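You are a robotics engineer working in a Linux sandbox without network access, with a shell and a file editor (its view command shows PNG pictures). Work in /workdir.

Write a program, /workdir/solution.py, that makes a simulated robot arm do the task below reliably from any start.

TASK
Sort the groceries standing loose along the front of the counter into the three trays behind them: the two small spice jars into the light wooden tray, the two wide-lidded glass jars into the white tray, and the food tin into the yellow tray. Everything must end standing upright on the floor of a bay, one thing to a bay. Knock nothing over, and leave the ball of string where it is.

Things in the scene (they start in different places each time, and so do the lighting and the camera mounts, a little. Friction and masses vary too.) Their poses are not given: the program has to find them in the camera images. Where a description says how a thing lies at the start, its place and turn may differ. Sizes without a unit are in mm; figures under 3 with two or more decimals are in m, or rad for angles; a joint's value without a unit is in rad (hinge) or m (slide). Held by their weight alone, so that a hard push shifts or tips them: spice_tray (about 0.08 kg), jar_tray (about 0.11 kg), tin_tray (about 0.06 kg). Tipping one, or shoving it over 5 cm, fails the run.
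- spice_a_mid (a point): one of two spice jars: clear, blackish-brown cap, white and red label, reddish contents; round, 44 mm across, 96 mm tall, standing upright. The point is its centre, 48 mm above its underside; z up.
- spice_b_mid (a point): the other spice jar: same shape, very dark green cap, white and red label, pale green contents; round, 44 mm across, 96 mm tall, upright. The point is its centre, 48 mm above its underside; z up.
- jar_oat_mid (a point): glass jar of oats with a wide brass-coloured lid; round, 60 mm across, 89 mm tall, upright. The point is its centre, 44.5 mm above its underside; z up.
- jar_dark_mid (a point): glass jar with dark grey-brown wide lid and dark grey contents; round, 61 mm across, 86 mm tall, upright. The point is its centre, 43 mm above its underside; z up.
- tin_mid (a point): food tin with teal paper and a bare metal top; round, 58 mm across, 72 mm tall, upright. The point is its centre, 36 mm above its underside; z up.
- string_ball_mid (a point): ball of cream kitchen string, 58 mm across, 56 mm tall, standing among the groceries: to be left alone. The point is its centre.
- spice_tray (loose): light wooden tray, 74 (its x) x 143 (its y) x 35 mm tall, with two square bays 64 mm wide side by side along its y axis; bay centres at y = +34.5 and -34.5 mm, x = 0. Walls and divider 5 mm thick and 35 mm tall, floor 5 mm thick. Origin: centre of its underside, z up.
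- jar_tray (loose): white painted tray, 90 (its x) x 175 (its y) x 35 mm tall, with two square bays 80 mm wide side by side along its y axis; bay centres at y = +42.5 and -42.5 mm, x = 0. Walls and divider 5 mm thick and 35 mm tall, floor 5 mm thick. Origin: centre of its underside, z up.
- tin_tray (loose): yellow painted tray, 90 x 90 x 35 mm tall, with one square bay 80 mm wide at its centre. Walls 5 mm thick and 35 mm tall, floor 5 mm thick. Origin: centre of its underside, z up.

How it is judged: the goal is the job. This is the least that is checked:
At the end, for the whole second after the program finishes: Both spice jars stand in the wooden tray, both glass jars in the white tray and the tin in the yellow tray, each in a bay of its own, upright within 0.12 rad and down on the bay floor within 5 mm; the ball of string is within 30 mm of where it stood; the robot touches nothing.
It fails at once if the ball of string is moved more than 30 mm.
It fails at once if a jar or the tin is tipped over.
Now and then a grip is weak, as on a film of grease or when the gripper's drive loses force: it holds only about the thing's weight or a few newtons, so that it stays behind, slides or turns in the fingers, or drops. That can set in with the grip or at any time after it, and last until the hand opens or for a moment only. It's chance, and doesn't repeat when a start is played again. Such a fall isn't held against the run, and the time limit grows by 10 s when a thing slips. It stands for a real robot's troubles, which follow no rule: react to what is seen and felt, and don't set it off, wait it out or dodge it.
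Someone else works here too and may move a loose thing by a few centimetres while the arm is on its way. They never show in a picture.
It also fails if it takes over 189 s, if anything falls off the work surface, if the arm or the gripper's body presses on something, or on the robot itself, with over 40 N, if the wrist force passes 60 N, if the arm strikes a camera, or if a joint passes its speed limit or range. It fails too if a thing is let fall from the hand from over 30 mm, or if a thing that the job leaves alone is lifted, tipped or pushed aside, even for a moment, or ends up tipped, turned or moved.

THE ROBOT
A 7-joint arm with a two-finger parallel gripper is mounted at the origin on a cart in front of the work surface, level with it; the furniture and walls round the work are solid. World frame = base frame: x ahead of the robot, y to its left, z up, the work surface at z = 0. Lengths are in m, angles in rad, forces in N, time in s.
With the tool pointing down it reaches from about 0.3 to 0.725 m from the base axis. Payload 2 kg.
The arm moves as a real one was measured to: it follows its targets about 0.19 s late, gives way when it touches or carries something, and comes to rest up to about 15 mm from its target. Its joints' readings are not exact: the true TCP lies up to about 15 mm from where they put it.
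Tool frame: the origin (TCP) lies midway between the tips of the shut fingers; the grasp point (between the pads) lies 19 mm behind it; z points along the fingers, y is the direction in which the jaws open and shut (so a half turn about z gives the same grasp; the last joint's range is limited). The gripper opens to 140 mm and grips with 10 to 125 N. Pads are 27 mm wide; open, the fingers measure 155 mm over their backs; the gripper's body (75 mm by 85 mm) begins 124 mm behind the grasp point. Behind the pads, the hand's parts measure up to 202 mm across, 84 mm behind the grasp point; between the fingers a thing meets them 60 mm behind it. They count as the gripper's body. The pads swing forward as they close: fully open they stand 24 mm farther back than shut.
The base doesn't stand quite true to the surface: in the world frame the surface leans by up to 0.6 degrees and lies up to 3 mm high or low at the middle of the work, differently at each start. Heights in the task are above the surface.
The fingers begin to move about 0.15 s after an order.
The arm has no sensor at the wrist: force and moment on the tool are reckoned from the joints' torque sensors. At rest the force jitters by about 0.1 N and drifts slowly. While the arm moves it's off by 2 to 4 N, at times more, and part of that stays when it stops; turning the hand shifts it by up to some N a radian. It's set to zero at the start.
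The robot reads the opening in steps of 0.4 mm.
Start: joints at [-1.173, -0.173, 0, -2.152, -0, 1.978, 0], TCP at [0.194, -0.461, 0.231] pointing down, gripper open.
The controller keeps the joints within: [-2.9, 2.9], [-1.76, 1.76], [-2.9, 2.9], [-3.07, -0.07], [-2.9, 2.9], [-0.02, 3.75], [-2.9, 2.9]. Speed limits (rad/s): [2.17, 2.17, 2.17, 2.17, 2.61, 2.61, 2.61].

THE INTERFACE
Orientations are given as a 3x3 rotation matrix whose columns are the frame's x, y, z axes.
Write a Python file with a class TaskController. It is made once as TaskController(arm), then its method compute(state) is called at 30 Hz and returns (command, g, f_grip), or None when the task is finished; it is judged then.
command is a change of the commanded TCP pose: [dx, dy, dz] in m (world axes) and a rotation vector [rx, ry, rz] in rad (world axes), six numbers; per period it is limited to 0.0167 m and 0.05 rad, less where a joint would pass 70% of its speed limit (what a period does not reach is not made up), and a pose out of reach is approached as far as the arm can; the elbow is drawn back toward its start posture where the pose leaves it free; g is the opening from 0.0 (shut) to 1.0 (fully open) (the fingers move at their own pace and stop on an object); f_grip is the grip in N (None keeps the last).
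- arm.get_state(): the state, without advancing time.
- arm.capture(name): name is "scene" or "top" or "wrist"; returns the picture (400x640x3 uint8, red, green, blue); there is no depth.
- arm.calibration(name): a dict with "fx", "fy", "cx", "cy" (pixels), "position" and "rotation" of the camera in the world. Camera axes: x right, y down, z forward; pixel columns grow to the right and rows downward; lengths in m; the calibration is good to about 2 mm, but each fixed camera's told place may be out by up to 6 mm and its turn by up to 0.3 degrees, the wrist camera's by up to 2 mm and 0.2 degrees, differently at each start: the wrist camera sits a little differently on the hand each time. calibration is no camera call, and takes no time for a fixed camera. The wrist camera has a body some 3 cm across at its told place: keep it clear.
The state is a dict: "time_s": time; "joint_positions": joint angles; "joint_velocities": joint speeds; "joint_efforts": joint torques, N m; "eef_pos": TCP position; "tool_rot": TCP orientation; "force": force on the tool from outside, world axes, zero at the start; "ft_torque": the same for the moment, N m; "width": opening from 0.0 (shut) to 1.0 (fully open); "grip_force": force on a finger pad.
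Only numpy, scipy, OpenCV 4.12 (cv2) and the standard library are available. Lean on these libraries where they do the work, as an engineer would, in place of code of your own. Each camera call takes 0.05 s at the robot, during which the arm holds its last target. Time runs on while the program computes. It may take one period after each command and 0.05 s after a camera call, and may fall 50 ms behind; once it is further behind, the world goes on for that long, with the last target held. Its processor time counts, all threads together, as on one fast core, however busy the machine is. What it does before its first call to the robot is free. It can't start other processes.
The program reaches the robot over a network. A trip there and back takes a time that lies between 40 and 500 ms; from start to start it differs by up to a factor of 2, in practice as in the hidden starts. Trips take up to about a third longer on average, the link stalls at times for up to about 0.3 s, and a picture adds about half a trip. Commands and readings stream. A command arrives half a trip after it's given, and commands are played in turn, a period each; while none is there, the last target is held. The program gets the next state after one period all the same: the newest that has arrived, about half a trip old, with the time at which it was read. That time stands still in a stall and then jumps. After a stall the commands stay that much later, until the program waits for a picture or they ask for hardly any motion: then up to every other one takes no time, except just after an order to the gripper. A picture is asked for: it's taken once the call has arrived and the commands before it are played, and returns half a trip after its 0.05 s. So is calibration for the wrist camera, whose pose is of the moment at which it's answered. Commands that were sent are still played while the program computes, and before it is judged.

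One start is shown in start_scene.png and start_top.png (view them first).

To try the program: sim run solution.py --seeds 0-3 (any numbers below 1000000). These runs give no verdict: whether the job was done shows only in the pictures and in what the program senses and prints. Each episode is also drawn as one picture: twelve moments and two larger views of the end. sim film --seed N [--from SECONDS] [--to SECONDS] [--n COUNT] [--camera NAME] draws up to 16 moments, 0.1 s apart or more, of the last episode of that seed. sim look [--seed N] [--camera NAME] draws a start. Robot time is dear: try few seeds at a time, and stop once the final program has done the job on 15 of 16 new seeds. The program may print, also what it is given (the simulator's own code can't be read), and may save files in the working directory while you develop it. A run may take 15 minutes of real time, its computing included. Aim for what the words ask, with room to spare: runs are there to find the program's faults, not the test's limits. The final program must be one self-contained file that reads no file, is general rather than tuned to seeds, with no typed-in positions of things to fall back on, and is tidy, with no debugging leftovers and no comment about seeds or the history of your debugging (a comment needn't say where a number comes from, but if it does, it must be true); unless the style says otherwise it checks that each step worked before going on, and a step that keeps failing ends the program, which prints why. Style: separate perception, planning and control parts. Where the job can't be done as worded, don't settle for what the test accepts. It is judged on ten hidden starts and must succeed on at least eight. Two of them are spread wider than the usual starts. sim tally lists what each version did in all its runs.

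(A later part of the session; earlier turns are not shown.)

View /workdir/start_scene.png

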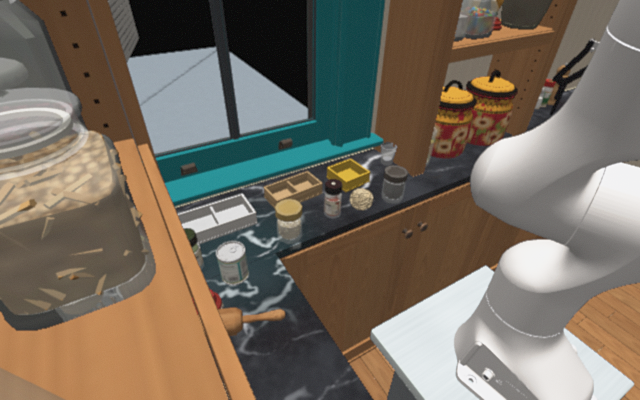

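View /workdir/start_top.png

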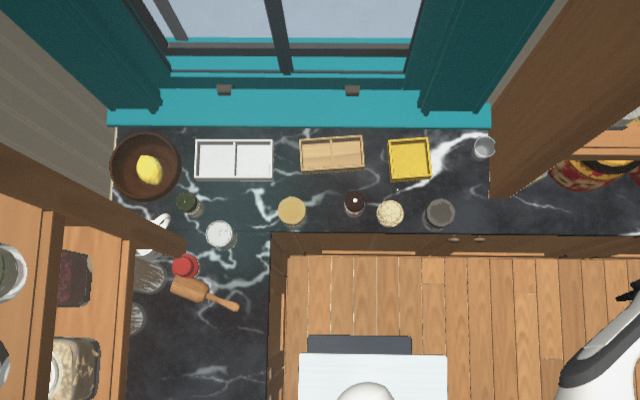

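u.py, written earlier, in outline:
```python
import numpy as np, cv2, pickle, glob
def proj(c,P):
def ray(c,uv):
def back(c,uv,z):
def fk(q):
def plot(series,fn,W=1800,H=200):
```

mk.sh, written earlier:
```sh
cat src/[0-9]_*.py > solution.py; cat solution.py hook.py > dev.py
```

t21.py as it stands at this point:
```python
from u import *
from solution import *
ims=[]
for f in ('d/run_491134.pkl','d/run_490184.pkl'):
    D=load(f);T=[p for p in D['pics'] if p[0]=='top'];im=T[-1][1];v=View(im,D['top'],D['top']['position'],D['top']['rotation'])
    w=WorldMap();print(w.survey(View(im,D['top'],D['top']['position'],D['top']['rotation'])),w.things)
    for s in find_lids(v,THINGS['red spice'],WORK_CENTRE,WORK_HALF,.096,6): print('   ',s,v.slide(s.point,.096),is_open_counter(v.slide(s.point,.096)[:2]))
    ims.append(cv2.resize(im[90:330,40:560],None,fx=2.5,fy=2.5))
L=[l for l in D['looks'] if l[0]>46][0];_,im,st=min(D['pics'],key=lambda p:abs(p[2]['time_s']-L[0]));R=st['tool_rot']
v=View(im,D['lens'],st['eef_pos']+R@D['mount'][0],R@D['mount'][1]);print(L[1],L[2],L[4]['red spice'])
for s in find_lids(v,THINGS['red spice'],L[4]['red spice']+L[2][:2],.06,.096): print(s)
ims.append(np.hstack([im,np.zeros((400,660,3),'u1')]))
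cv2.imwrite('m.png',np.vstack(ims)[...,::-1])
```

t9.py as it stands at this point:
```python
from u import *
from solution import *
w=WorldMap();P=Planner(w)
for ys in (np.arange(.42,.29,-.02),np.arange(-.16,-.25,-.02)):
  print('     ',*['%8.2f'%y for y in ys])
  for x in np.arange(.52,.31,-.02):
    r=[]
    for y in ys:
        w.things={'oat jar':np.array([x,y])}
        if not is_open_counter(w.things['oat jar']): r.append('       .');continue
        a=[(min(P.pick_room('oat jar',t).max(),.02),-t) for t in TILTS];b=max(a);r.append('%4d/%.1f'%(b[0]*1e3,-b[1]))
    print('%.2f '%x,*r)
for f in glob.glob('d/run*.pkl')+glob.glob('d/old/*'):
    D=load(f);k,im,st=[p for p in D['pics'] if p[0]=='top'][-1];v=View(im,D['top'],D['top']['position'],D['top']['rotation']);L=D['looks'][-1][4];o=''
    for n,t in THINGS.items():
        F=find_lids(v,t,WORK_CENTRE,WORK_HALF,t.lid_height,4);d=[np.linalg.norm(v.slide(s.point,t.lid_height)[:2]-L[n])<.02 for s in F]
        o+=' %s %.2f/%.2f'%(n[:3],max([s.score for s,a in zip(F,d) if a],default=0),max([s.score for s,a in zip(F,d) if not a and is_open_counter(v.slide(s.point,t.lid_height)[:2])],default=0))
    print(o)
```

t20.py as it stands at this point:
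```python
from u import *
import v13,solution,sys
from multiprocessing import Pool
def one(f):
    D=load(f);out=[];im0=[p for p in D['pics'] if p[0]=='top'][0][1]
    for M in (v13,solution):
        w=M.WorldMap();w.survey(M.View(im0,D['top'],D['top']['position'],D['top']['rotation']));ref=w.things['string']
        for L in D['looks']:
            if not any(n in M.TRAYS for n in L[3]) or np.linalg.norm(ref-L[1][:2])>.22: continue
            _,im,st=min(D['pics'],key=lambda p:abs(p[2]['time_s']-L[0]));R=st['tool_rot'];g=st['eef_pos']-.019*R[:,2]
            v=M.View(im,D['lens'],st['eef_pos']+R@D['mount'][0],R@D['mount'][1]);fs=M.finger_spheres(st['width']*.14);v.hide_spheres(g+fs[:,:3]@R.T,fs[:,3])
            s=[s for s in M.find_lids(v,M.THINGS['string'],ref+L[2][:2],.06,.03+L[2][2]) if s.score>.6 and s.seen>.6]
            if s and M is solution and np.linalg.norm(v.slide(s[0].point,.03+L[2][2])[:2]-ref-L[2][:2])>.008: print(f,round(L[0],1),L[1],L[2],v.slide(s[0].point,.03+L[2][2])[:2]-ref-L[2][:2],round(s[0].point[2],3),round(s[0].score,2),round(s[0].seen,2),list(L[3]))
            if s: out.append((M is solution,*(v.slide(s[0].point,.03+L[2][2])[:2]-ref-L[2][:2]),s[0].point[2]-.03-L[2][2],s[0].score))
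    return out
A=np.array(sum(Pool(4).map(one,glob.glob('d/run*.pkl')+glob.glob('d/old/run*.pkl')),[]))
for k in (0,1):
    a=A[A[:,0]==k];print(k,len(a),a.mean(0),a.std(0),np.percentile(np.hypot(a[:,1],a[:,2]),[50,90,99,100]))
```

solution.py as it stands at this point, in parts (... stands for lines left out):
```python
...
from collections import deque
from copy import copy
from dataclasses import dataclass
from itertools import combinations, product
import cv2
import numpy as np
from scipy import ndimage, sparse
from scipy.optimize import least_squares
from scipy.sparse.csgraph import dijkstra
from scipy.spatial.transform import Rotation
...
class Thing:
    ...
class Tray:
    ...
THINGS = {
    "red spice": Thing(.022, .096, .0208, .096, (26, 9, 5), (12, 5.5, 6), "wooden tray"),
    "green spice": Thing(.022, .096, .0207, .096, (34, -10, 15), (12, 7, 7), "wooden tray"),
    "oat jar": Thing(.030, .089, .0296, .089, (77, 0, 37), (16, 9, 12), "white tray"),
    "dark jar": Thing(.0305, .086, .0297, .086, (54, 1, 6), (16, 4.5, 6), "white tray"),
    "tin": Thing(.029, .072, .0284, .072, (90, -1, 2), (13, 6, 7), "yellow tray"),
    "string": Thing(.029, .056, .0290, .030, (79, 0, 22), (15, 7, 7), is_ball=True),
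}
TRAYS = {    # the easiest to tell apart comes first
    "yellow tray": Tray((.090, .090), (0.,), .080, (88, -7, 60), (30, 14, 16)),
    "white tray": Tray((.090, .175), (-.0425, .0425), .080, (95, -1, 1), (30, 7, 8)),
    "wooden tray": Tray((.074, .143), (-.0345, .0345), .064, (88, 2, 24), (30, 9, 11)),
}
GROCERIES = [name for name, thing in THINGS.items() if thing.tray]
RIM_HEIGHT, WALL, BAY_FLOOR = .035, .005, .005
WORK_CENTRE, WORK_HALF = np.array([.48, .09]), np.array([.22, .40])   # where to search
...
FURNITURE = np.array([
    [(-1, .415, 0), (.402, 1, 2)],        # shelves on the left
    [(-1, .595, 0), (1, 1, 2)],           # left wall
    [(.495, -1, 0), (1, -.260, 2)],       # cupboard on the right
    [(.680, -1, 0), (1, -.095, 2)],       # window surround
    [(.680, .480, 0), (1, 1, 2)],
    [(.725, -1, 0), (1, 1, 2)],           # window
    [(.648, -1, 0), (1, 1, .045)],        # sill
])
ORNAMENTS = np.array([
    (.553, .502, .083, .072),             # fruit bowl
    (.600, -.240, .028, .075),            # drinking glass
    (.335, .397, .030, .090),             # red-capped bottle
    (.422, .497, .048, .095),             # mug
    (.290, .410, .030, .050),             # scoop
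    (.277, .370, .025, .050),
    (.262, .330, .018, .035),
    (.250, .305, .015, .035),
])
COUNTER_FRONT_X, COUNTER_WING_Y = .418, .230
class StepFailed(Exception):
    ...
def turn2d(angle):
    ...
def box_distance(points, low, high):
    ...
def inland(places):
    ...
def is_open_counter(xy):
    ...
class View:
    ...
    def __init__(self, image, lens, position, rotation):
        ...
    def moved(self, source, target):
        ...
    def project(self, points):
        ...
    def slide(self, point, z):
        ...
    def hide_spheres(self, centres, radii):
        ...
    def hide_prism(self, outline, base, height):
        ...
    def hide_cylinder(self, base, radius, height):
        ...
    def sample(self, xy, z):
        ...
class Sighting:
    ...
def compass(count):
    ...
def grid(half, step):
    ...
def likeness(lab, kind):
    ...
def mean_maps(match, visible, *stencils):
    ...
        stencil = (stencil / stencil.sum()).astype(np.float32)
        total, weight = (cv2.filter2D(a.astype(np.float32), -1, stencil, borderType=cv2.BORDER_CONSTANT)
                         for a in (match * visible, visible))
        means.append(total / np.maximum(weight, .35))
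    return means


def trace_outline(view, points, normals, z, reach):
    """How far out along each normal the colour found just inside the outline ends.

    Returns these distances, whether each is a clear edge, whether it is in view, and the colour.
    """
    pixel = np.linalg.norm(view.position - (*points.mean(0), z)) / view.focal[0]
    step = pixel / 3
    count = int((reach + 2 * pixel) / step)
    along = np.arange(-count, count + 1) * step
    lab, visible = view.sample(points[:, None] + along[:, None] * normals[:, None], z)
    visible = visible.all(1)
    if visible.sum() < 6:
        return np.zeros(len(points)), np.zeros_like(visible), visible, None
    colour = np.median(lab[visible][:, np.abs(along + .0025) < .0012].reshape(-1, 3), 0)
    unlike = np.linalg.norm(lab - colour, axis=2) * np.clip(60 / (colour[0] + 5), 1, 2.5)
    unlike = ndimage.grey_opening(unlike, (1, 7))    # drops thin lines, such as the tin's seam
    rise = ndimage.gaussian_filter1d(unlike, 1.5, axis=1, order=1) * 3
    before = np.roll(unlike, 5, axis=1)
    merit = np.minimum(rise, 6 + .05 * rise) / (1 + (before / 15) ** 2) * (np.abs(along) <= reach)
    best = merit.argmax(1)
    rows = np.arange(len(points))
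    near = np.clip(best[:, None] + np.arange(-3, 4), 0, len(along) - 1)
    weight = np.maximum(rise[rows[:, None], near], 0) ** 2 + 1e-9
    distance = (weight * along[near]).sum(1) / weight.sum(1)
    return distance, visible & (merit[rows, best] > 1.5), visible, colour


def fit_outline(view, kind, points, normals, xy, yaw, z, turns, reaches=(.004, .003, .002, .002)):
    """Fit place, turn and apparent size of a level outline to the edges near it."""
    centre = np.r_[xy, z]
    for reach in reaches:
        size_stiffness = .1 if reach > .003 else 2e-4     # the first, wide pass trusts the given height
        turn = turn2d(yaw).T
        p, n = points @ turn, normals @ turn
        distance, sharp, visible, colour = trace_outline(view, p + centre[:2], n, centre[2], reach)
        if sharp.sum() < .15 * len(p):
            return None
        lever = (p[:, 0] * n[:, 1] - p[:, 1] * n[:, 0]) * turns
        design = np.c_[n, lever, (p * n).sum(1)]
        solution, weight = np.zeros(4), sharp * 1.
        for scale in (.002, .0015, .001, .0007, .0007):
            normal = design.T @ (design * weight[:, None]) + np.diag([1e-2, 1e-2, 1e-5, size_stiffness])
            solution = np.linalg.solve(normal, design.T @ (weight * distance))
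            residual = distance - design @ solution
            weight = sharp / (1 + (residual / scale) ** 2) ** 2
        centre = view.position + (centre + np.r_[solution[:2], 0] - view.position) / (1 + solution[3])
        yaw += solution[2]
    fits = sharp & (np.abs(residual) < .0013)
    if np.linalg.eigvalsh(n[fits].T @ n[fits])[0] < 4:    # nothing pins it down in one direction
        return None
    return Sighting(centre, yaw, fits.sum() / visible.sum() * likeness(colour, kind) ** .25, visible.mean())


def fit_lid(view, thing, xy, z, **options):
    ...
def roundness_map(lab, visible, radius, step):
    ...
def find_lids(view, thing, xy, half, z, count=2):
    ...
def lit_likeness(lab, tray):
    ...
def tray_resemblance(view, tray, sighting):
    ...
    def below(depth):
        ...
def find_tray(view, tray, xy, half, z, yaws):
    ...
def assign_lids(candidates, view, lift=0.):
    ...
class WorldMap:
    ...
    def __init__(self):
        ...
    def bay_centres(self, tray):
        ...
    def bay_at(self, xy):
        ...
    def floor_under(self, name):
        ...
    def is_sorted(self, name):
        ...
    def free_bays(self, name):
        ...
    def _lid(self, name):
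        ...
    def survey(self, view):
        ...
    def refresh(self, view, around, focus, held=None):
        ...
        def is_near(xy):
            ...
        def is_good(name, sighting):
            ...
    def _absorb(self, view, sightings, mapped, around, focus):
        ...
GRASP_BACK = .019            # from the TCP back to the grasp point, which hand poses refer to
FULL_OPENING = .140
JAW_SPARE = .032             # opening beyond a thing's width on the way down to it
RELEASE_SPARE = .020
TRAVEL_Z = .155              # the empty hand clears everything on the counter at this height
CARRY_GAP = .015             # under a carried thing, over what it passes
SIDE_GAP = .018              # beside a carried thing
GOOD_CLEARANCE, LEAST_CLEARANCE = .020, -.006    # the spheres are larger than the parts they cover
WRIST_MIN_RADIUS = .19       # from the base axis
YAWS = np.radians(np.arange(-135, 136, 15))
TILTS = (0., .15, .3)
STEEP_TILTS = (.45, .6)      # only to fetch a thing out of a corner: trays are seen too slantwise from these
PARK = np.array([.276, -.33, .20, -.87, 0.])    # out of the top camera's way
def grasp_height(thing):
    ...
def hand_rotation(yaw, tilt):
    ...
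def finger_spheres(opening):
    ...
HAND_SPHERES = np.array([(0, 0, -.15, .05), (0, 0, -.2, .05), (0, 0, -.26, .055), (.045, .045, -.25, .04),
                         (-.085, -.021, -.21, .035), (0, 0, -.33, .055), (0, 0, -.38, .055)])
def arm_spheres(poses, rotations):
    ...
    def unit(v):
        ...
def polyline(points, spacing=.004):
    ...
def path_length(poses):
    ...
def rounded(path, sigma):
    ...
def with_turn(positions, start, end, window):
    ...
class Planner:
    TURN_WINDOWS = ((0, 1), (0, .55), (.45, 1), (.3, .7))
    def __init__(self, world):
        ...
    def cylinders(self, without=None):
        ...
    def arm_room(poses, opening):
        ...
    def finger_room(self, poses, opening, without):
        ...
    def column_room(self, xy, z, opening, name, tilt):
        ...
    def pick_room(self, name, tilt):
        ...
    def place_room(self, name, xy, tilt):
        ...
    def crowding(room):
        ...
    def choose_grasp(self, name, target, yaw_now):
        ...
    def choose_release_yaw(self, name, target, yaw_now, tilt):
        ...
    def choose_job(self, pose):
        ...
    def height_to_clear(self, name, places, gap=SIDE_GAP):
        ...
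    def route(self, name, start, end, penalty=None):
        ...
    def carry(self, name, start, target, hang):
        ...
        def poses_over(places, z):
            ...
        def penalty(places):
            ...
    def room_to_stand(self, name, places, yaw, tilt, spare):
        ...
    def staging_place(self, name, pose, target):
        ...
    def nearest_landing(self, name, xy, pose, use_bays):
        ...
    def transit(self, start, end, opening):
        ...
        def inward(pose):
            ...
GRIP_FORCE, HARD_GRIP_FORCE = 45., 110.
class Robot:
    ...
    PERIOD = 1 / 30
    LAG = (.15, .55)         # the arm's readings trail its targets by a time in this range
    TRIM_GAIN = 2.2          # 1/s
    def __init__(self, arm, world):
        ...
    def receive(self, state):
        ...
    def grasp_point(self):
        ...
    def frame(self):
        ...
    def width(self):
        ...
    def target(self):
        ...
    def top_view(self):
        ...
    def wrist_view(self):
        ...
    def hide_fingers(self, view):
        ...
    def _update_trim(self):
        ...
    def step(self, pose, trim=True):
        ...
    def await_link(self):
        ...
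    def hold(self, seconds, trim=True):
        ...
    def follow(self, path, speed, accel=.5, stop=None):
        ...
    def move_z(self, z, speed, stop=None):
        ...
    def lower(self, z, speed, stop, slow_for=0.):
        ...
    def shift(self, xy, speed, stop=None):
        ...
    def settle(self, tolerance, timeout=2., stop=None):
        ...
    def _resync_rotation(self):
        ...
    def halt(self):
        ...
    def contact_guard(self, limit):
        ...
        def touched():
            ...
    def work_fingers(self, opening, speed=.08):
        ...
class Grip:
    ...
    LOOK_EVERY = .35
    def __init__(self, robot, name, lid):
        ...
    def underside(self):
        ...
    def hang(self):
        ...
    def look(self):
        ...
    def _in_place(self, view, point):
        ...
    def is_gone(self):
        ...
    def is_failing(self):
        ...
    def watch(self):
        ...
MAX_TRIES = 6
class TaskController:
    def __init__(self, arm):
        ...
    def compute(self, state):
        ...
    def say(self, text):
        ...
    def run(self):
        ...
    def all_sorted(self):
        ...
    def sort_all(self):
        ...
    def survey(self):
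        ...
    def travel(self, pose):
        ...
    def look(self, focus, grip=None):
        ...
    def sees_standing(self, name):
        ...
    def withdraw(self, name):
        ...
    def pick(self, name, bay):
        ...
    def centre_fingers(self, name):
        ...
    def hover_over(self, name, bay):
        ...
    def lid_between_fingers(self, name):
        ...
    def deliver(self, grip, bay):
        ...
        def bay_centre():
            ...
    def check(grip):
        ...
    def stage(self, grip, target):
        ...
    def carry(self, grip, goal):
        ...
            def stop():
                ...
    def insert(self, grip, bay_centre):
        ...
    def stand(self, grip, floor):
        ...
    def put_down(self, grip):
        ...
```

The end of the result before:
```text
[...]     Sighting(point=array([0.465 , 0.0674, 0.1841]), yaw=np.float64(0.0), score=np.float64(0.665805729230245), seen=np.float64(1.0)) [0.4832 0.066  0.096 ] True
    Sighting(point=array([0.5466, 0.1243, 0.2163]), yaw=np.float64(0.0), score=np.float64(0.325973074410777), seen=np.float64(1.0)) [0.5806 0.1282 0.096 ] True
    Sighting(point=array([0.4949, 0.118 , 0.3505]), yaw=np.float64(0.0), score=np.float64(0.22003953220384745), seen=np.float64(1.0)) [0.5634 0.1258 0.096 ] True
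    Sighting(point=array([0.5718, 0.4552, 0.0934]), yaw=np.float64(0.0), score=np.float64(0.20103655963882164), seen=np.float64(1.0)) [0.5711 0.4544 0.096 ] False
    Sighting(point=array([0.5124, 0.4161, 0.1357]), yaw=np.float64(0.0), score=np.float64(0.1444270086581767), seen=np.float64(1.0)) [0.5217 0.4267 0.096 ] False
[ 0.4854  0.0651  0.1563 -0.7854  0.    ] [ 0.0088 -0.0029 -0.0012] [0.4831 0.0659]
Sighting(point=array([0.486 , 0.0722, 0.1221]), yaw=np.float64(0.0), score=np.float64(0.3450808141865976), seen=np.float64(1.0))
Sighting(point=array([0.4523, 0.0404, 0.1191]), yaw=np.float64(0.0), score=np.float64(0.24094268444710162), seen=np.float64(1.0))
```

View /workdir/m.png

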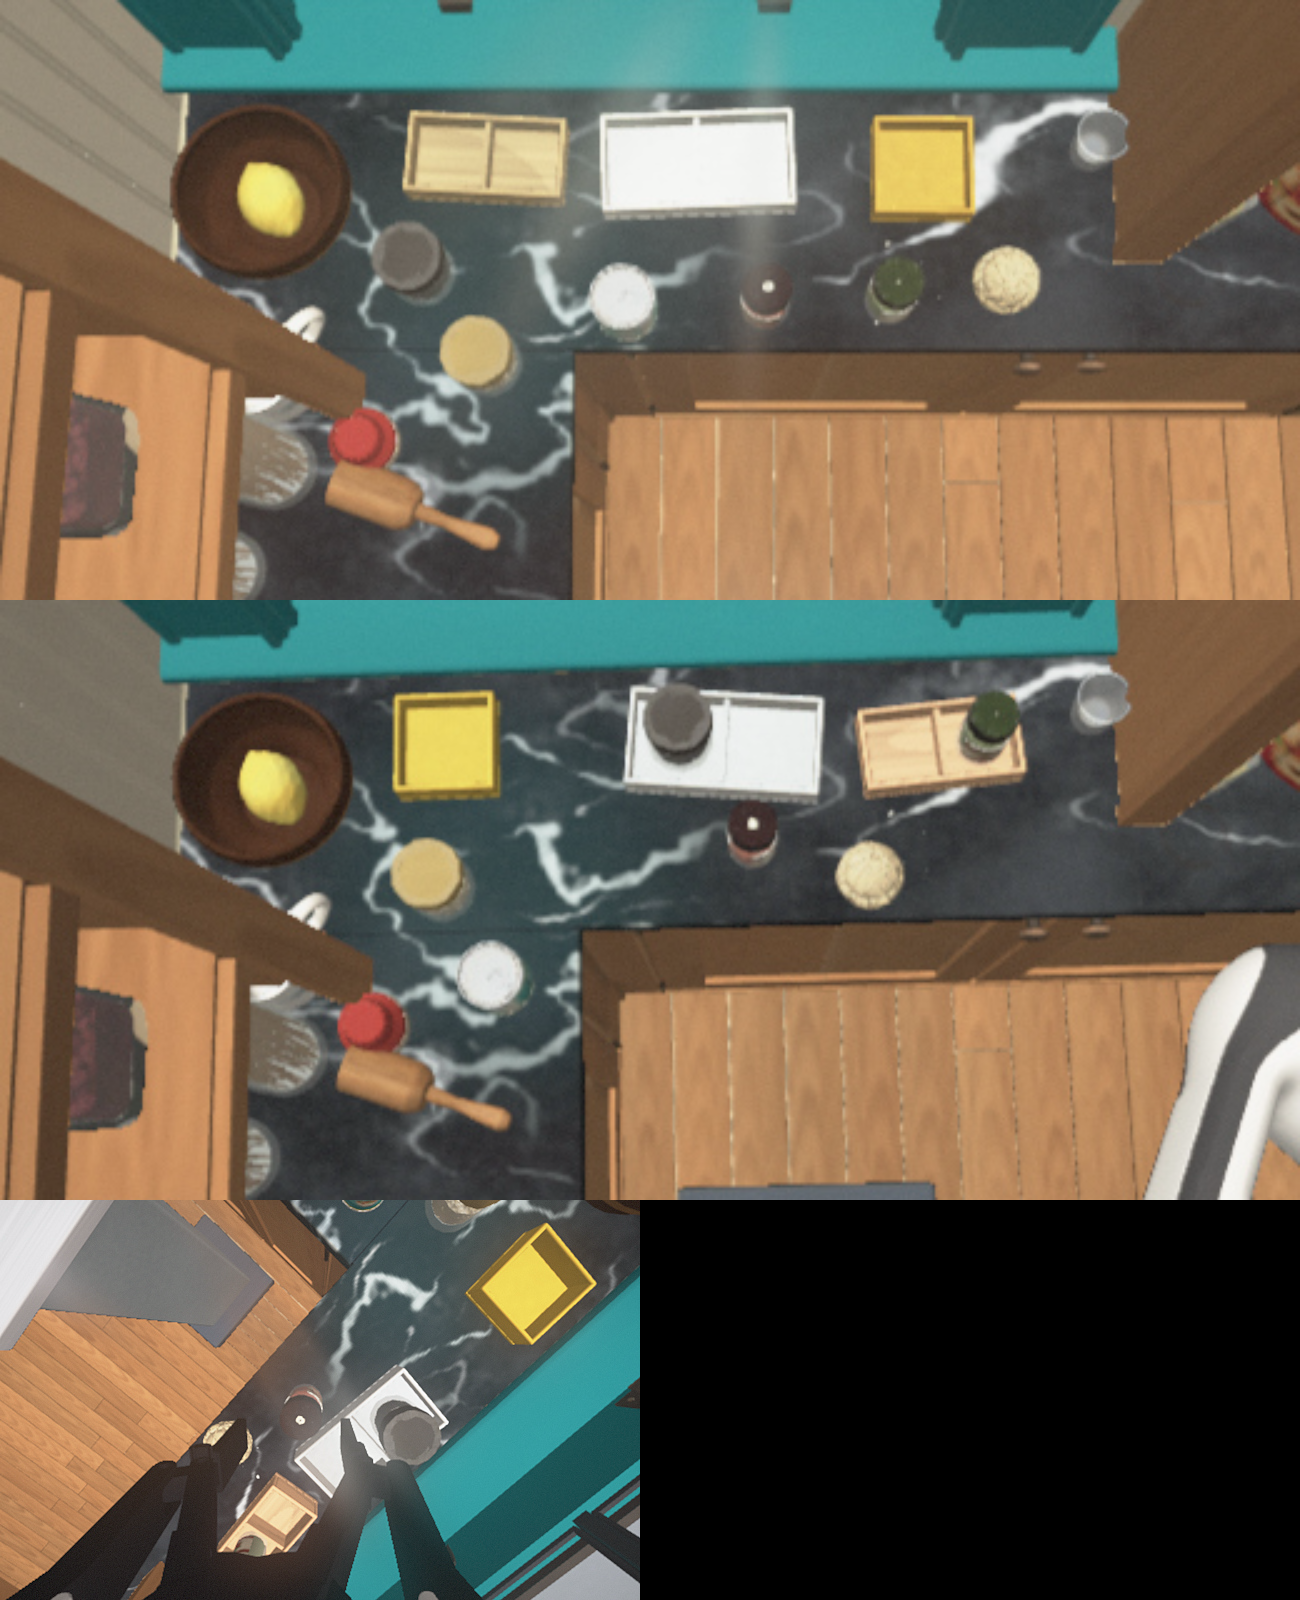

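```bash
cd /workdir && cat > t22.py <<'E'
from u import *
D=load('d/run_490184.pkl');W=[p for p in D['pics'] if p[0]=='wrist']
S=[cv2.resize(W[i][1],(480,300),interpolation=cv2.INTER_AREA) for i in np.linspace(0,len(W)-1,9).astype(int)]
cv2.imwrite('m.png',np.vstack([np.hstack(S[i:i+3]) for i in (0,3,6)])[...,::-1])
S=[]
for f in sorted(glob.glob('d/run*.pkl')+glob.glob('d/old/run*.pkl')):
    D=load(f);W=[p[1] for p in D['pics'] if p[0]=='wrist']
    if len(W)>20:
        m=np.percentile(np.array([cv2.resize(w,(320,200),interpolation=cv2.INTER_AREA) for w in W]),3,axis=0);m=np.clip(m*2,0,255).astype('u1');cv2.putText(m,f[-10:],(3,12),0,.4,(255,255,0));S.append(m)
S+=[S[0]*0]*(-len(S)%5)
cv2.imwrite('m2.png',np.vstack([np.hstack(S[i:i+5]) for i in range(0,len(S),5)])[...,::-1])
E
python3 t22.py
```

View /workdir/m.png

View /workdir/m2.png

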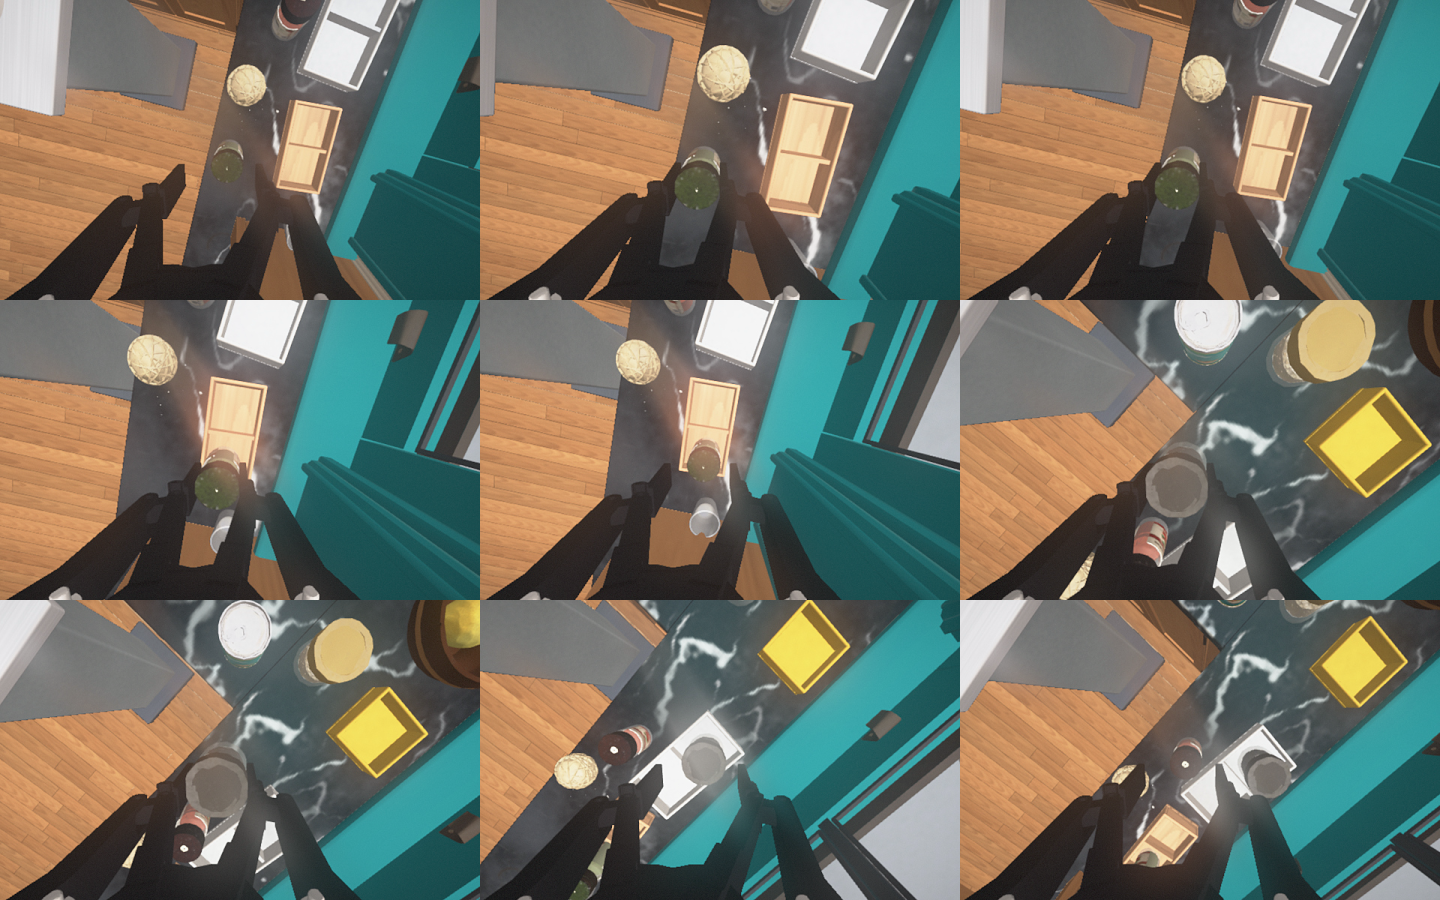

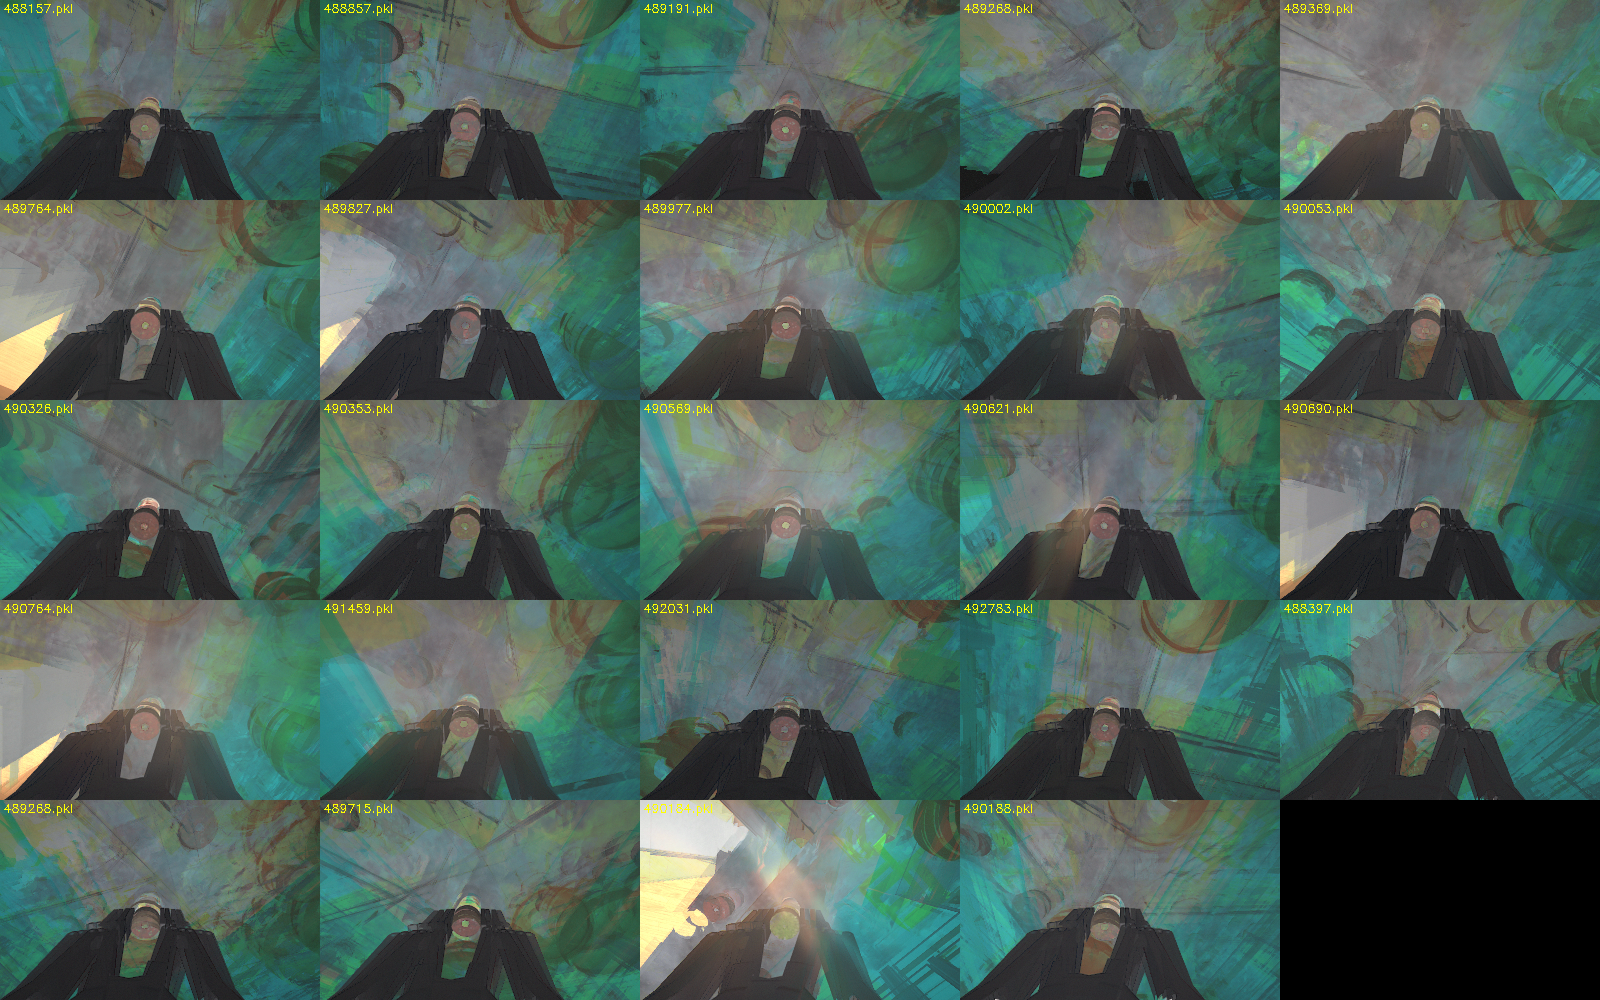

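```bash
cd /workdir && cat > t23.py <<'E'
from u import *
import solution as S
from solution import *
t=THINGS['red spice'];ims=[]
def show(v,im,xy,z):
    ring=compass(60);d,sh,vis,col=trace_outline(v,ring*t.lid_radius+xy,ring,z,.003)
    print('sharp',sh.mean(),'col',col,'like',likeness(col,t),'out',np.median(v.sample((ring*.026+xy)[None],z)[0][0],0),fit_lid(v,t,xy,z))
    G=grid(.04,.0002)+xy;px=v.project(np.dstack([G,np.full(G.shape[:2],z)])).astype('f4')
    a=cv2.remap(im,px,None,cv2.INTER_LINEAR);lab=cv2.remap(v.lab,px,None,cv2.INTER_LINEAR)
    for r,dd,s in zip(ring,d,sh): cv2.circle(a,tuple(int(q) for q in (r*(t.lid_radius+dd)/.0002+200)[::-1]),2,(0,255,0) if s else (255,0,0),-1)
    ims.append(np.hstack([a,*[np.repeat(np.clip(x,0,255).astype('u1')[...,None],3,2) for x in ((lab[...,0]-20)*5,lab[...,1]*12+100,lab[...,2]*12+100)]]))
D=load('d/run_491134.pkl');im=D['pics'][-1][1];v=View(im,D['top'],D['top']['position'],D['top']['rotation']);show(v,im,np.array([.4517,.0549]),.096)
D=load('d/run_490184.pkl');im=D['pics'][-1][1];v=View(im,D['top'],D['top']['position'],D['top']['rotation']);show(v,im,np.array([.4832,.066]),.096)
L=[l for l in D['looks'] if l[0]>46][0];_,im,st=min(D['pics'],key=lambda p:abs(p[2]['time_s']-L[0]));R=st['tool_rot']
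v=View(im,D['lens'],st['eef_pos']+R@D['mount'][0],R@D['mount'][1]);show(v,im,L[4]['red spice']+L[2][:2],.096)
cv2.imwrite('m.png',np.vstack(ims)[...,::-1])
E
python3 t23.py
```

View /workdir/m.png

```text
sharp 0.5333333333333333 col [37.2912  2.4419  4.7895] like 0.31531668 out [42.8291  0.2641  2.4384] Sighting(point=array([0.426 , 0.0592, 0.2257]), yaw=np.float64(0.0), score=np.float64(0.30043677091598514), seen=np.float64(1.0))
sharp 1.0 col [21.3394  6.3727  3.6783] like 0.80753005 out [39.4991 -0.3478  1.1791] Sighting(point=array([0.4651, 0.0673, 0.1839]), yaw=np.float64(0.0), score=np.float64(0.6772923320531845), seen=np.float64(1.0))
sharp 0.6 col [40.488   4.1535  4.0302] like 0.3229882 out [47.8587  2.0371  3.1486] Sighting(point=array([0.492 , 0.0635, 0.0963]), yaw=np.float64(0.0), score=np.float64(0.35248275597890216), seen=np.float64(1.0))
```

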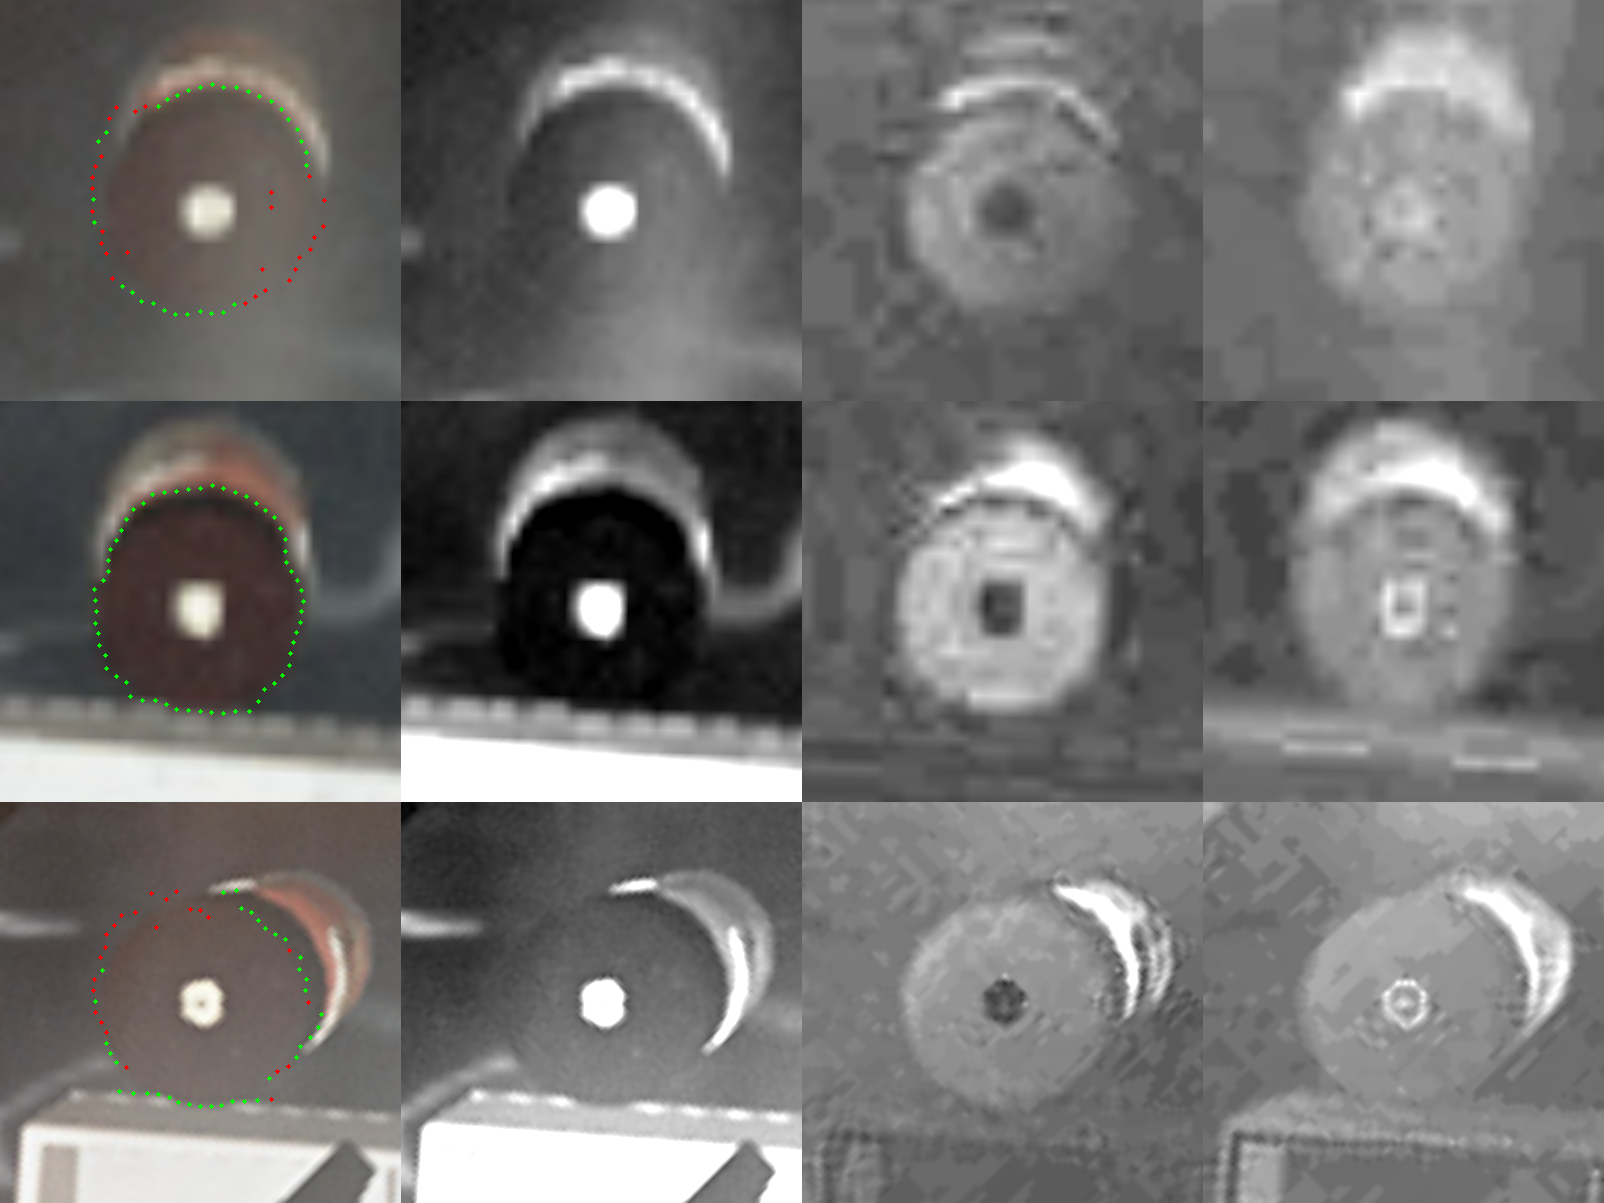

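```bash
cd /workdir && cp solution.py v14.py && cat > t24.py <<'E'
# smudge stress test: t24.py module
from u import *
import sys,importlib,v14,os
from multiprocessing import Pool
M=importlib.import_module(sys.argv[1]);TH=M.THINGS
F=sorted(glob.glob('d/run*.pkl')+glob.glob('d/old/run*.pkl'))
def cases(f):
    D=load(f);out=[];c=D['top']
    for _,im,st in [p for p in D['pics'] if p[0]=='top'][:2]:
        w=v14.WorldMap();w.survey(v14.View(im,c,c['position'],c['rotation']))
        if '491134' in f: w.things['red spice']=np.array([.4517,.0549])
        for n in w.things: out.append(('top',n,im,c,c['position'],c['rotation'],None,w._lid(n),f,st['time_s']))
    last=-9
    for L in D['looks']:
        _,im,st=min(D['pics'],key=lambda p:abs(p[2]['time_s']-L[0]));R=st['tool_rot'];g=st['eef_pos']-.019*R[:,2]
        if st['grip_force']>1 or L[0]<last+7 and last>0 and np.linalg.norm(L[1][:2]-lp)<.01: continue
        last,lp=L[0],L[1][:2];w=v14.WorldMap();w.things={k:a for k,a in L[4].items() if k in TH};w.trays=dict(L[5])
        n=min(M.GROCERIES,key=lambda n:np.linalg.norm(w.things[n]-L[1][:2]));fs=M.finger_spheres(st['width']*.14)
        p=w._lid(n)+L[2];cam=(D['lens'],st['eef_pos']+R@D['mount'][0],R@D['mount'][1])
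        s=v14.fit_lid(v14.View(im,*cam),v14.THINGS[n],p[:2],p[2])
        out.append(('wrist',n,im,*cam,(g+fs[:,:3]@R.T,fs[:,3]),s.point if s else p,f,L[0]))
    return out
if not os.path.exists('d/cases.pkl'): pickle.dump(sum(Pool(4).map(cases,F),[]),open('d/cases.pkl','wb'))
C=pickle.load(open('d/cases.pkl','rb'))
if len(sys.argv)>2: C=[c for c in C if c[1].split()[0] in sys.argv[2:]]
Y,X=np.mgrid[:400,:640]
def one(k):
    kind,n,im,lens,pos,rot,hide,p,f,t=C[k];rs=np.random.RandomState(k);out=[]
    for al in (0,.3):
        v=M.View(im,lens,pos,rot);u=v.project(p);r=lens['fx']*.022/np.linalg.norm(p-pos);u=u+rs.randn(2)*r*.6;a=rs.rand()*3.2
        x,y=(X-u[0])*np.cos(a)+(Y-u[1])*np.sin(a),(Y-u[1])*np.cos(a)-(X-u[0])*np.sin(a)
        m=al*np.exp(-.5*((x/r/rs.uniform(.8,2.5))**2+(y/r/4)**2))[...,None]
        j=np.clip(im*(1-m)+m*np.array([195,190,180])+rs.randn(400,640,1)*1.5*m/.3,0,255).astype('u1');v=M.View(j,lens,pos,rot)
        if hide: v.hide_spheres(*hide)
        if kind=='top': S=[s for s in M.find_lids(v,TH[n],M.WORK_CENTRE,M.WORK_HALF,TH[n].lid_height,4) if M.is_open_counter(v.slide(s.point,p[2])[:2])]
        else: S=M.find_lids(v,TH[n],p[:2]+rs.randn(2)*.012,.06,p[2])
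        e=[np.linalg.norm(v.slide(s.point,p[2])-p) for s in S];ok=[(s.score,d,s.point[2]-p[2]) for s,d in zip(S,e) if d<.005]
        out.append((kind,n,al,*max(ok,default=(0,0,0)),max([s.score for s,d in zip(S,e) if d>.01],default=0),f,t))
    return out
R=sum(Pool(4).map(one,range(len(C))),[])
np.set_printoptions(precision=2)
for kind in ('top','wrist'):
  for n in TH:
    for al in (0,.3):
        a=np.array([r[3:7] for r in R if r[:3]==(kind,n,al)])
        if len(a): print('%-5s %-11s %.1f n=%d <.45:%2d <.6:%2d'%(kind,n,al,len(a),(a[:,0]<.45).sum(),(a[:,0]<.6).sum()),np.percentile(a[:,0],[0,10,50]),'false',np.percentile(a[:,3],[50,90,100]),'xy %.1f'%(1e3*np.percentile(a[:,1],95)),'dz %.1f %.1f max %.0f'%(1e3*a[:,2].mean(),1e3*a[:,2].std(),1e3*abs(a[:,2]).max()))
print([(r[0],round(r[3],2),round(r[5],3)) for r in R if r[1]=='red spice' and r[2]==0 and ('491134' in r[7] or '490184' in r[7])])
E
export OMP_NUM_THREADS=1; time python3 t24.py v14
```

```text
top   red spice   0.0 n=49 <.45: 2 <.6: 5 [0.22 0.61 0.72] false [0.33 0.41 0.52] xy 1.7 dz 56.9 55.9 max 124
top   red spice   0.3 n=49 <.45:13 <.6:32 [0.   0.   0.58] false [0.32 0.37 0.39] xy 2.7 dz 70.1 55.0 max 170
top   green spice 0.0 n=49 <.45: 0 <.6: 0 [0.61 0.67 0.78] false [0.31 0.43 0.47] xy 1.7 dz -4.6 25.6 max 105
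top   green spice 0.3 n=49 <.45: 2 <.6:21 [0.   0.49 0.62] false [0.25 0.3  0.37] xy 1.9 dz 2.3 29.7 max 105
top   oat jar     0.0 n=49 <.45: 0 <.6: 0 [0.76 0.85 0.91] false [0.71 0.76 0.82] xy 1.7 dz 7.9 12.3 max 30
top   oat jar     0.3 n=49 <.45: 0 <.6: 0 [0.66 0.75 0.81] false [0.71 0.77 0.82] xy 1.7 dz 9.0 12.1 max 32
top   dark jar    0.0 n=49 <.45: 0 <.6: 8 [0.5  0.57 0.88] false [0.39 0.62 0.72] xy 1.7 dz -1.6 11.0 max 29
top   dark jar    0.3 n=49 <.45: 4 <.6: 8 [0.   0.56 0.87] false [0.4  0.63 0.73] xy 1.8 dz 3.2 11.3 max 38
top   tin         0.0 n=49 <.45: 0 <.6: 0 [0.62 0.71 0.82] false [0.25 0.31 0.35] xy 1.7 dz 27.6 14.9 max 50
top   tin         0.3 n=49 <.45: 0 <.6: 0 [0.66 0.72 0.82] false [0.25 0.31 0.33] xy 1.6 dz 27.8 14.6 max 51
top   string      0.0 n=49 <.45: 0 <.6: 0 [0.81 0.85 0.92] false [0.78 0.88 0.91] xy 0.0 dz 47.1 9.3 max 64
top   string      0.3 n=49 <.45: 0 <.6: 0 [0.77 0.82 0.87] false [0.79 0.89 0.92] xy 0.1 dz 47.6 9.2 max 65
wrist red spice   0.0 n=54 <.45: 1 <.6: 1 [0.32 0.84 0.95] false [0.12 0.21 0.38] xy 0.0 dz -0.0 0.1 max 0
wrist red spice   0.3 n=54 <.45: 3 <.6: 9 [0.   0.49 0.75] false [0.09 0.18 0.27] xy 1.6 dz 2.2 4.1 max 18
wrist green spice 0.0 n=48 <.45: 1 <.6: 1 [0.18 0.71 0.86] false [0.12 0.19 0.36] xy 0.0 dz 0.0 0.1 max 1
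wrist green spice 0.3 n=48 <.45: 6 <.6:14 [0.12 0.43 0.7 ] false [0.09 0.15 0.22] xy 0.2 dz 0.6 0.5 max 2
wrist oat jar     0.0 n=48 <.45: 0 <.6: 0 [0.71 0.81 0.95] false [0.04 0.13 0.5 ] xy 0.0 dz 0.0 0.0 max 0
wrist oat jar     0.3 n=48 <.45: 0 <.6: 0 [0.69 0.8  0.89] false [0.04 0.13 0.31] xy 0.1 dz 0.1 0.1 max 1
wrist dark jar    0.0 n=51 <.45: 0 <.6: 1 [0.59 0.78 0.91] false [0.1  0.27 0.34] xy 0.1 dz 0.0 0.1 max 0
wrist dark jar    0.3 n=51 <.45: 0 <.6: 0 [0.61 0.73 0.87] false [0.13 0.26 0.31] xy 0.2 dz 0.2 0.3 max 1
wrist tin         0.0 n=52 <.45: 0 <.6: 0 [0.77 0.86 0.96] false [0.   0.22 0.56] xy 0.0 dz -0.0 0.1 max 0
wrist tin         0.3 n=52 <.45: 0 <.6: 0 [0.78 0.85 0.95] false [0.   0.24 0.36] xy 0.0 dz 0.0 0.1 max 0
[('top', np.float64(0.73), np.float64(0.067)), ('top', np.float64(0.66), np.float64(0.087)), ('wrist', np.float64(0.32), np.float64(0.0)), ('top', np.float64(0.22), np.float64(0.091)), ('top', np.float64(0.28), np.float64(0.116))]

real	0m35.032s
user	2m9.387s
sys	0m1.187s
```

```bash
cd /workdir && cp -r src src14 && python3 - <<'E'
def sub(f,a,b):
    s=open(f).read();assert s.count(a)==1,(f,a);open(f,'w').write(s.replace(a,b))
P='src/1_perc.py'
sub(P,"def trace_outline(view, points, normals, z, reach):","def trace_outline(view, kind, points, normals, z, reach):")
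sub(P,"trace_outline(view, p + centre","trace_outline(view, kind, p + centre")
sub(P,"    unlike = np.linalg.norm(lab - colour, axis=2) * np.clip(60 / (colour[0] + 5), 1, 2.5)\n",
"""    gain = np.full(3, np.clip(60 / (colour[0] + 5), 1, 2.5))
    if kind.colour[0] < 40:    # glare on the lens washes out a dark cap's darkness sooner than its hue
        gain[1:] = np.array(eval(os.environ.get('CG','(4,3)')))
    unlike = np.linalg.norm((lab - colour) * gain, axis=2)
""")
E
sh mk.sh; sed -i 's/^import cv2/import cv2, os/' solution.py; export OMP_NUM_THREADS=1; for g in "(3,2)" "(4.5,2)" "(4.5,3.5)" "(7,3)"; do echo $g; CG=$g python3 t24.py solution red green; done
```

```text
(3,2)
top   red spice   0.0 n=49 <.45: 2 <.6: 6 [0.38 0.59 0.74] false [0.34 0.4  0.51] xy 1.8 dz 55.1 56.7 max 130
top   red spice   0.3 n=49 <.45:12 <.6:26 [0.  0.  0.6] false [0.31 0.38 0.4 ] xy 2.1 dz 68.5 52.4 max 160
top   green spice 0.0 n=49 <.45: 0 <.6: 0 [0.68 0.73 0.82] false [0.3  0.44 0.46] xy 1.8 dz -1.2 21.4 max 65
top   green spice 0.3 n=49 <.45: 0 <.6: 7 [0.47 0.6  0.68] false [0.25 0.3  0.32] xy 1.8 dz 0.1 21.6 max 96
wrist red spice   0.0 n=54 <.45: 1 <.6: 1 [0.39 0.88 0.96] false [0.12 0.2  0.39] xy 0.1 dz -0.5 0.4 max 2
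wrist red spice   0.3 n=54 <.45: 2 <.6: 7 [0.   0.56 0.8 ] false [0.09 0.2  0.24] xy 0.1 dz -0.0 0.6 max 2
wrist green spice 0.0 n=48 <.45: 1 <.6: 1 [0.26 0.72 0.85] false [0.1  0.18 0.32] xy 0.2 dz -1.1 2.7 max 19
wrist green spice 0.3 n=48 <.45: 5 <.6:14 [0.19 0.46 0.69] false [0.08 0.14 0.24] xy 0.2 dz -1.0 2.7 max 19
[('top', np.float64(0.76), np.float64(0.072)), ('top', np.float64(0.66), np.float64(0.097)), ('wrist', np.float64(0.39), np.float64(-0.002)), ('top', np.float64(0.38), np.float64(0.126)), ('top', np.float64(0.4), np.float64(0.13))]
(4.5,2)
top   red spice   0.0 n=49 <.45: 1 <.6: 5 [0.44 0.62 0.75] false [0.34 0.4  0.51] xy 2.2 dz 41.5 56.2 max 129
top   red spice   0.3 n=49 <.45: 8 <.6:19 [0.   0.35 0.64] false [0.3  0.37 0.4 ] xy 1.8 dz 54.5 53.1 max 137
top   green spice 0.0 n=49 <.45: 0 <.6: 0 [0.68 0.73 0.84] false [0.3  0.43 0.46] xy 1.9 dz -1.1 20.5 max 69
top   green spice 0.3 n=49 <.45: 0 <.6: 5 [0.47 0.6  0.7 ] false [0.24 0.3  0.32] xy 1.9 dz -0.6 20.7 max 75
wrist red spice   0.0 n=54 <.45: 1 <.6: 1 [0.39 0.87 0.95] false [0.11 0.21 0.35] xy 0.2 dz -0.9 0.5 max 3
wrist red spice   0.3 n=54 <.45: 2 <.6: 6 [0.   0.57 0.79] false [0.09 0.2  0.26] xy 0.2 dz -0.6 0.6 max 3
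wrist green spice 0.0 n=48 <.45: 1 <.6: 1 [0.25 0.73 0.85] false [0.08 0.18 0.24] xy 0.2 dz -1.4 3.0 max 21
wrist green spice 0.3 n=48 <.45: 5 <.6:14 [0.19 0.46 0.69] false [0.08 0.14 0.17] xy 0.2 dz -1.5 2.8 max 20
[('top', np.float64(0.81), np.float64(0.072)), ('top', np.float64(0.7), np.float64(0.096)), ('wrist', np.float64(0.39), np.float64(0.0)), ('top', np.float64(0.49), np.float64(0.111)), ('top', np.float64(0.44), np.float64(0.126))]
(4.5,3.5)
top   red spice   0.0 n=49 <.45: 0 <.6: 3 [0.51 0.65 0.75] false [0.32 0.39 0.52] xy 2.1 dz 38.1 56.9 max 124
top   red spice   0.3 n=49 <.45: 8 <.6:19 [0.   0.35 0.63] false [0.3  0.36 0.42] xy 1.9 dz 53.1 53.3 max 132
top   green spice 0.0 n=49 <.45: 0 <.6: 0 [0.69 0.75 0.84] false [0.32 0.43 0.48] xy 1.9 dz 2.1 20.2 max 79
top   green spice 0.3 n=49 <.45: 0 <.6: 6 [0.49 0.6  0.69] false [0.24 0.3  0.34] xy 1.9 dz 1.6 20.8 max 84
wrist red spice   0.0 n=54 <.45: 1 <.6: 1 [0.43 0.87 0.95] false [0.1  0.2  0.39] xy 0.2 dz -1.0 0.6 max 2
wrist red spice   0.3 n=54 <.45: 2 <.6: 6 [0.   0.57 0.8 ] false [0.1  0.21 0.26] xy 0.2 dz -0.6 0.6 max 2
wrist green spice 0.0 n=48 <.45: 1 <.6: 1 [0.23 0.72 0.85] false [0.08 0.17 0.21] xy 0.2 dz -1.5 3.0 max 21
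wrist green spice 0.3 n=48 <.45: 5 <.6:14 [0.18 0.46 0.69] false [0.08 0.14 0.17] xy 0.3 dz -1.6 2.9 max 20
[('top', np.float64(0.81), np.float64(0.07)), ('top', np.float64(0.72), np.float64(0.092)), ('wrist', np.float64(0.43), np.float64(-0.0)), ('top', np.float64(0.51), np.float64(0.107)), ('top', np.float64(0.54), np.float64(0.124))]
(7,3)
top   red spice   0.0 n=49 <.45: 1 <.6: 2 [0.43 0.66 0.78] false [0.31 0.38 0.5 ] xy 2.4 dz 27.1 50.9 max 120
top   red spice   0.3 n=49 <.45: 6 <.6:15 [0.   0.43 0.65] false [0.29 0.33 0.4 ] xy 2.3 dz 43.9 54.0 max 138
top   green spice 0.0 n=49 <.45: 0 <.6: 0 [0.7  0.75 0.87] false [0.29 0.43 0.48] xy 2.1 dz 0.6 20.3 max 69
top   green spice 0.3 n=49 <.45: 0 <.6: 6 [0.46 0.59 0.71] false [0.23 0.29 0.31] xy 2.0 dz -0.5 21.0 max 74
wrist red spice   0.0 n=54 <.45: 0 <.6: 1 [0.47 0.86 0.93] false [0.09 0.2  0.34] xy 0.2 dz -1.4 0.7 max 4
wrist red spice   0.3 n=54 <.45: 2 <.6: 6 [0.   0.58 0.79] false [0.11 0.21 0.28] xy 0.2 dz -1.1 0.6 max 3
wrist green spice 0.0 n=48 <.45: 1 <.6: 1 [0.19 0.71 0.85] false [0.06 0.17 0.18] xy 0.3 dz -1.8 3.1 max 21
wrist green spice 0.3 n=48 <.45: 5 <.6:14 [0.18 0.46 0.68] false [0.06 0.14 0.17] xy 0.3 dz -2.0 3.1 max 22
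[('top', np.float64(0.84), np.float64(0.07)), ('top', np.float64(0.73), np.float64(0.079)), ('wrist', np.float64(0.47), np.float64(-0.004)), ('top', np.float64(0.43), np.float64(0.1)), ('top', np.float64(0.56), np.float64(0.11))]
```

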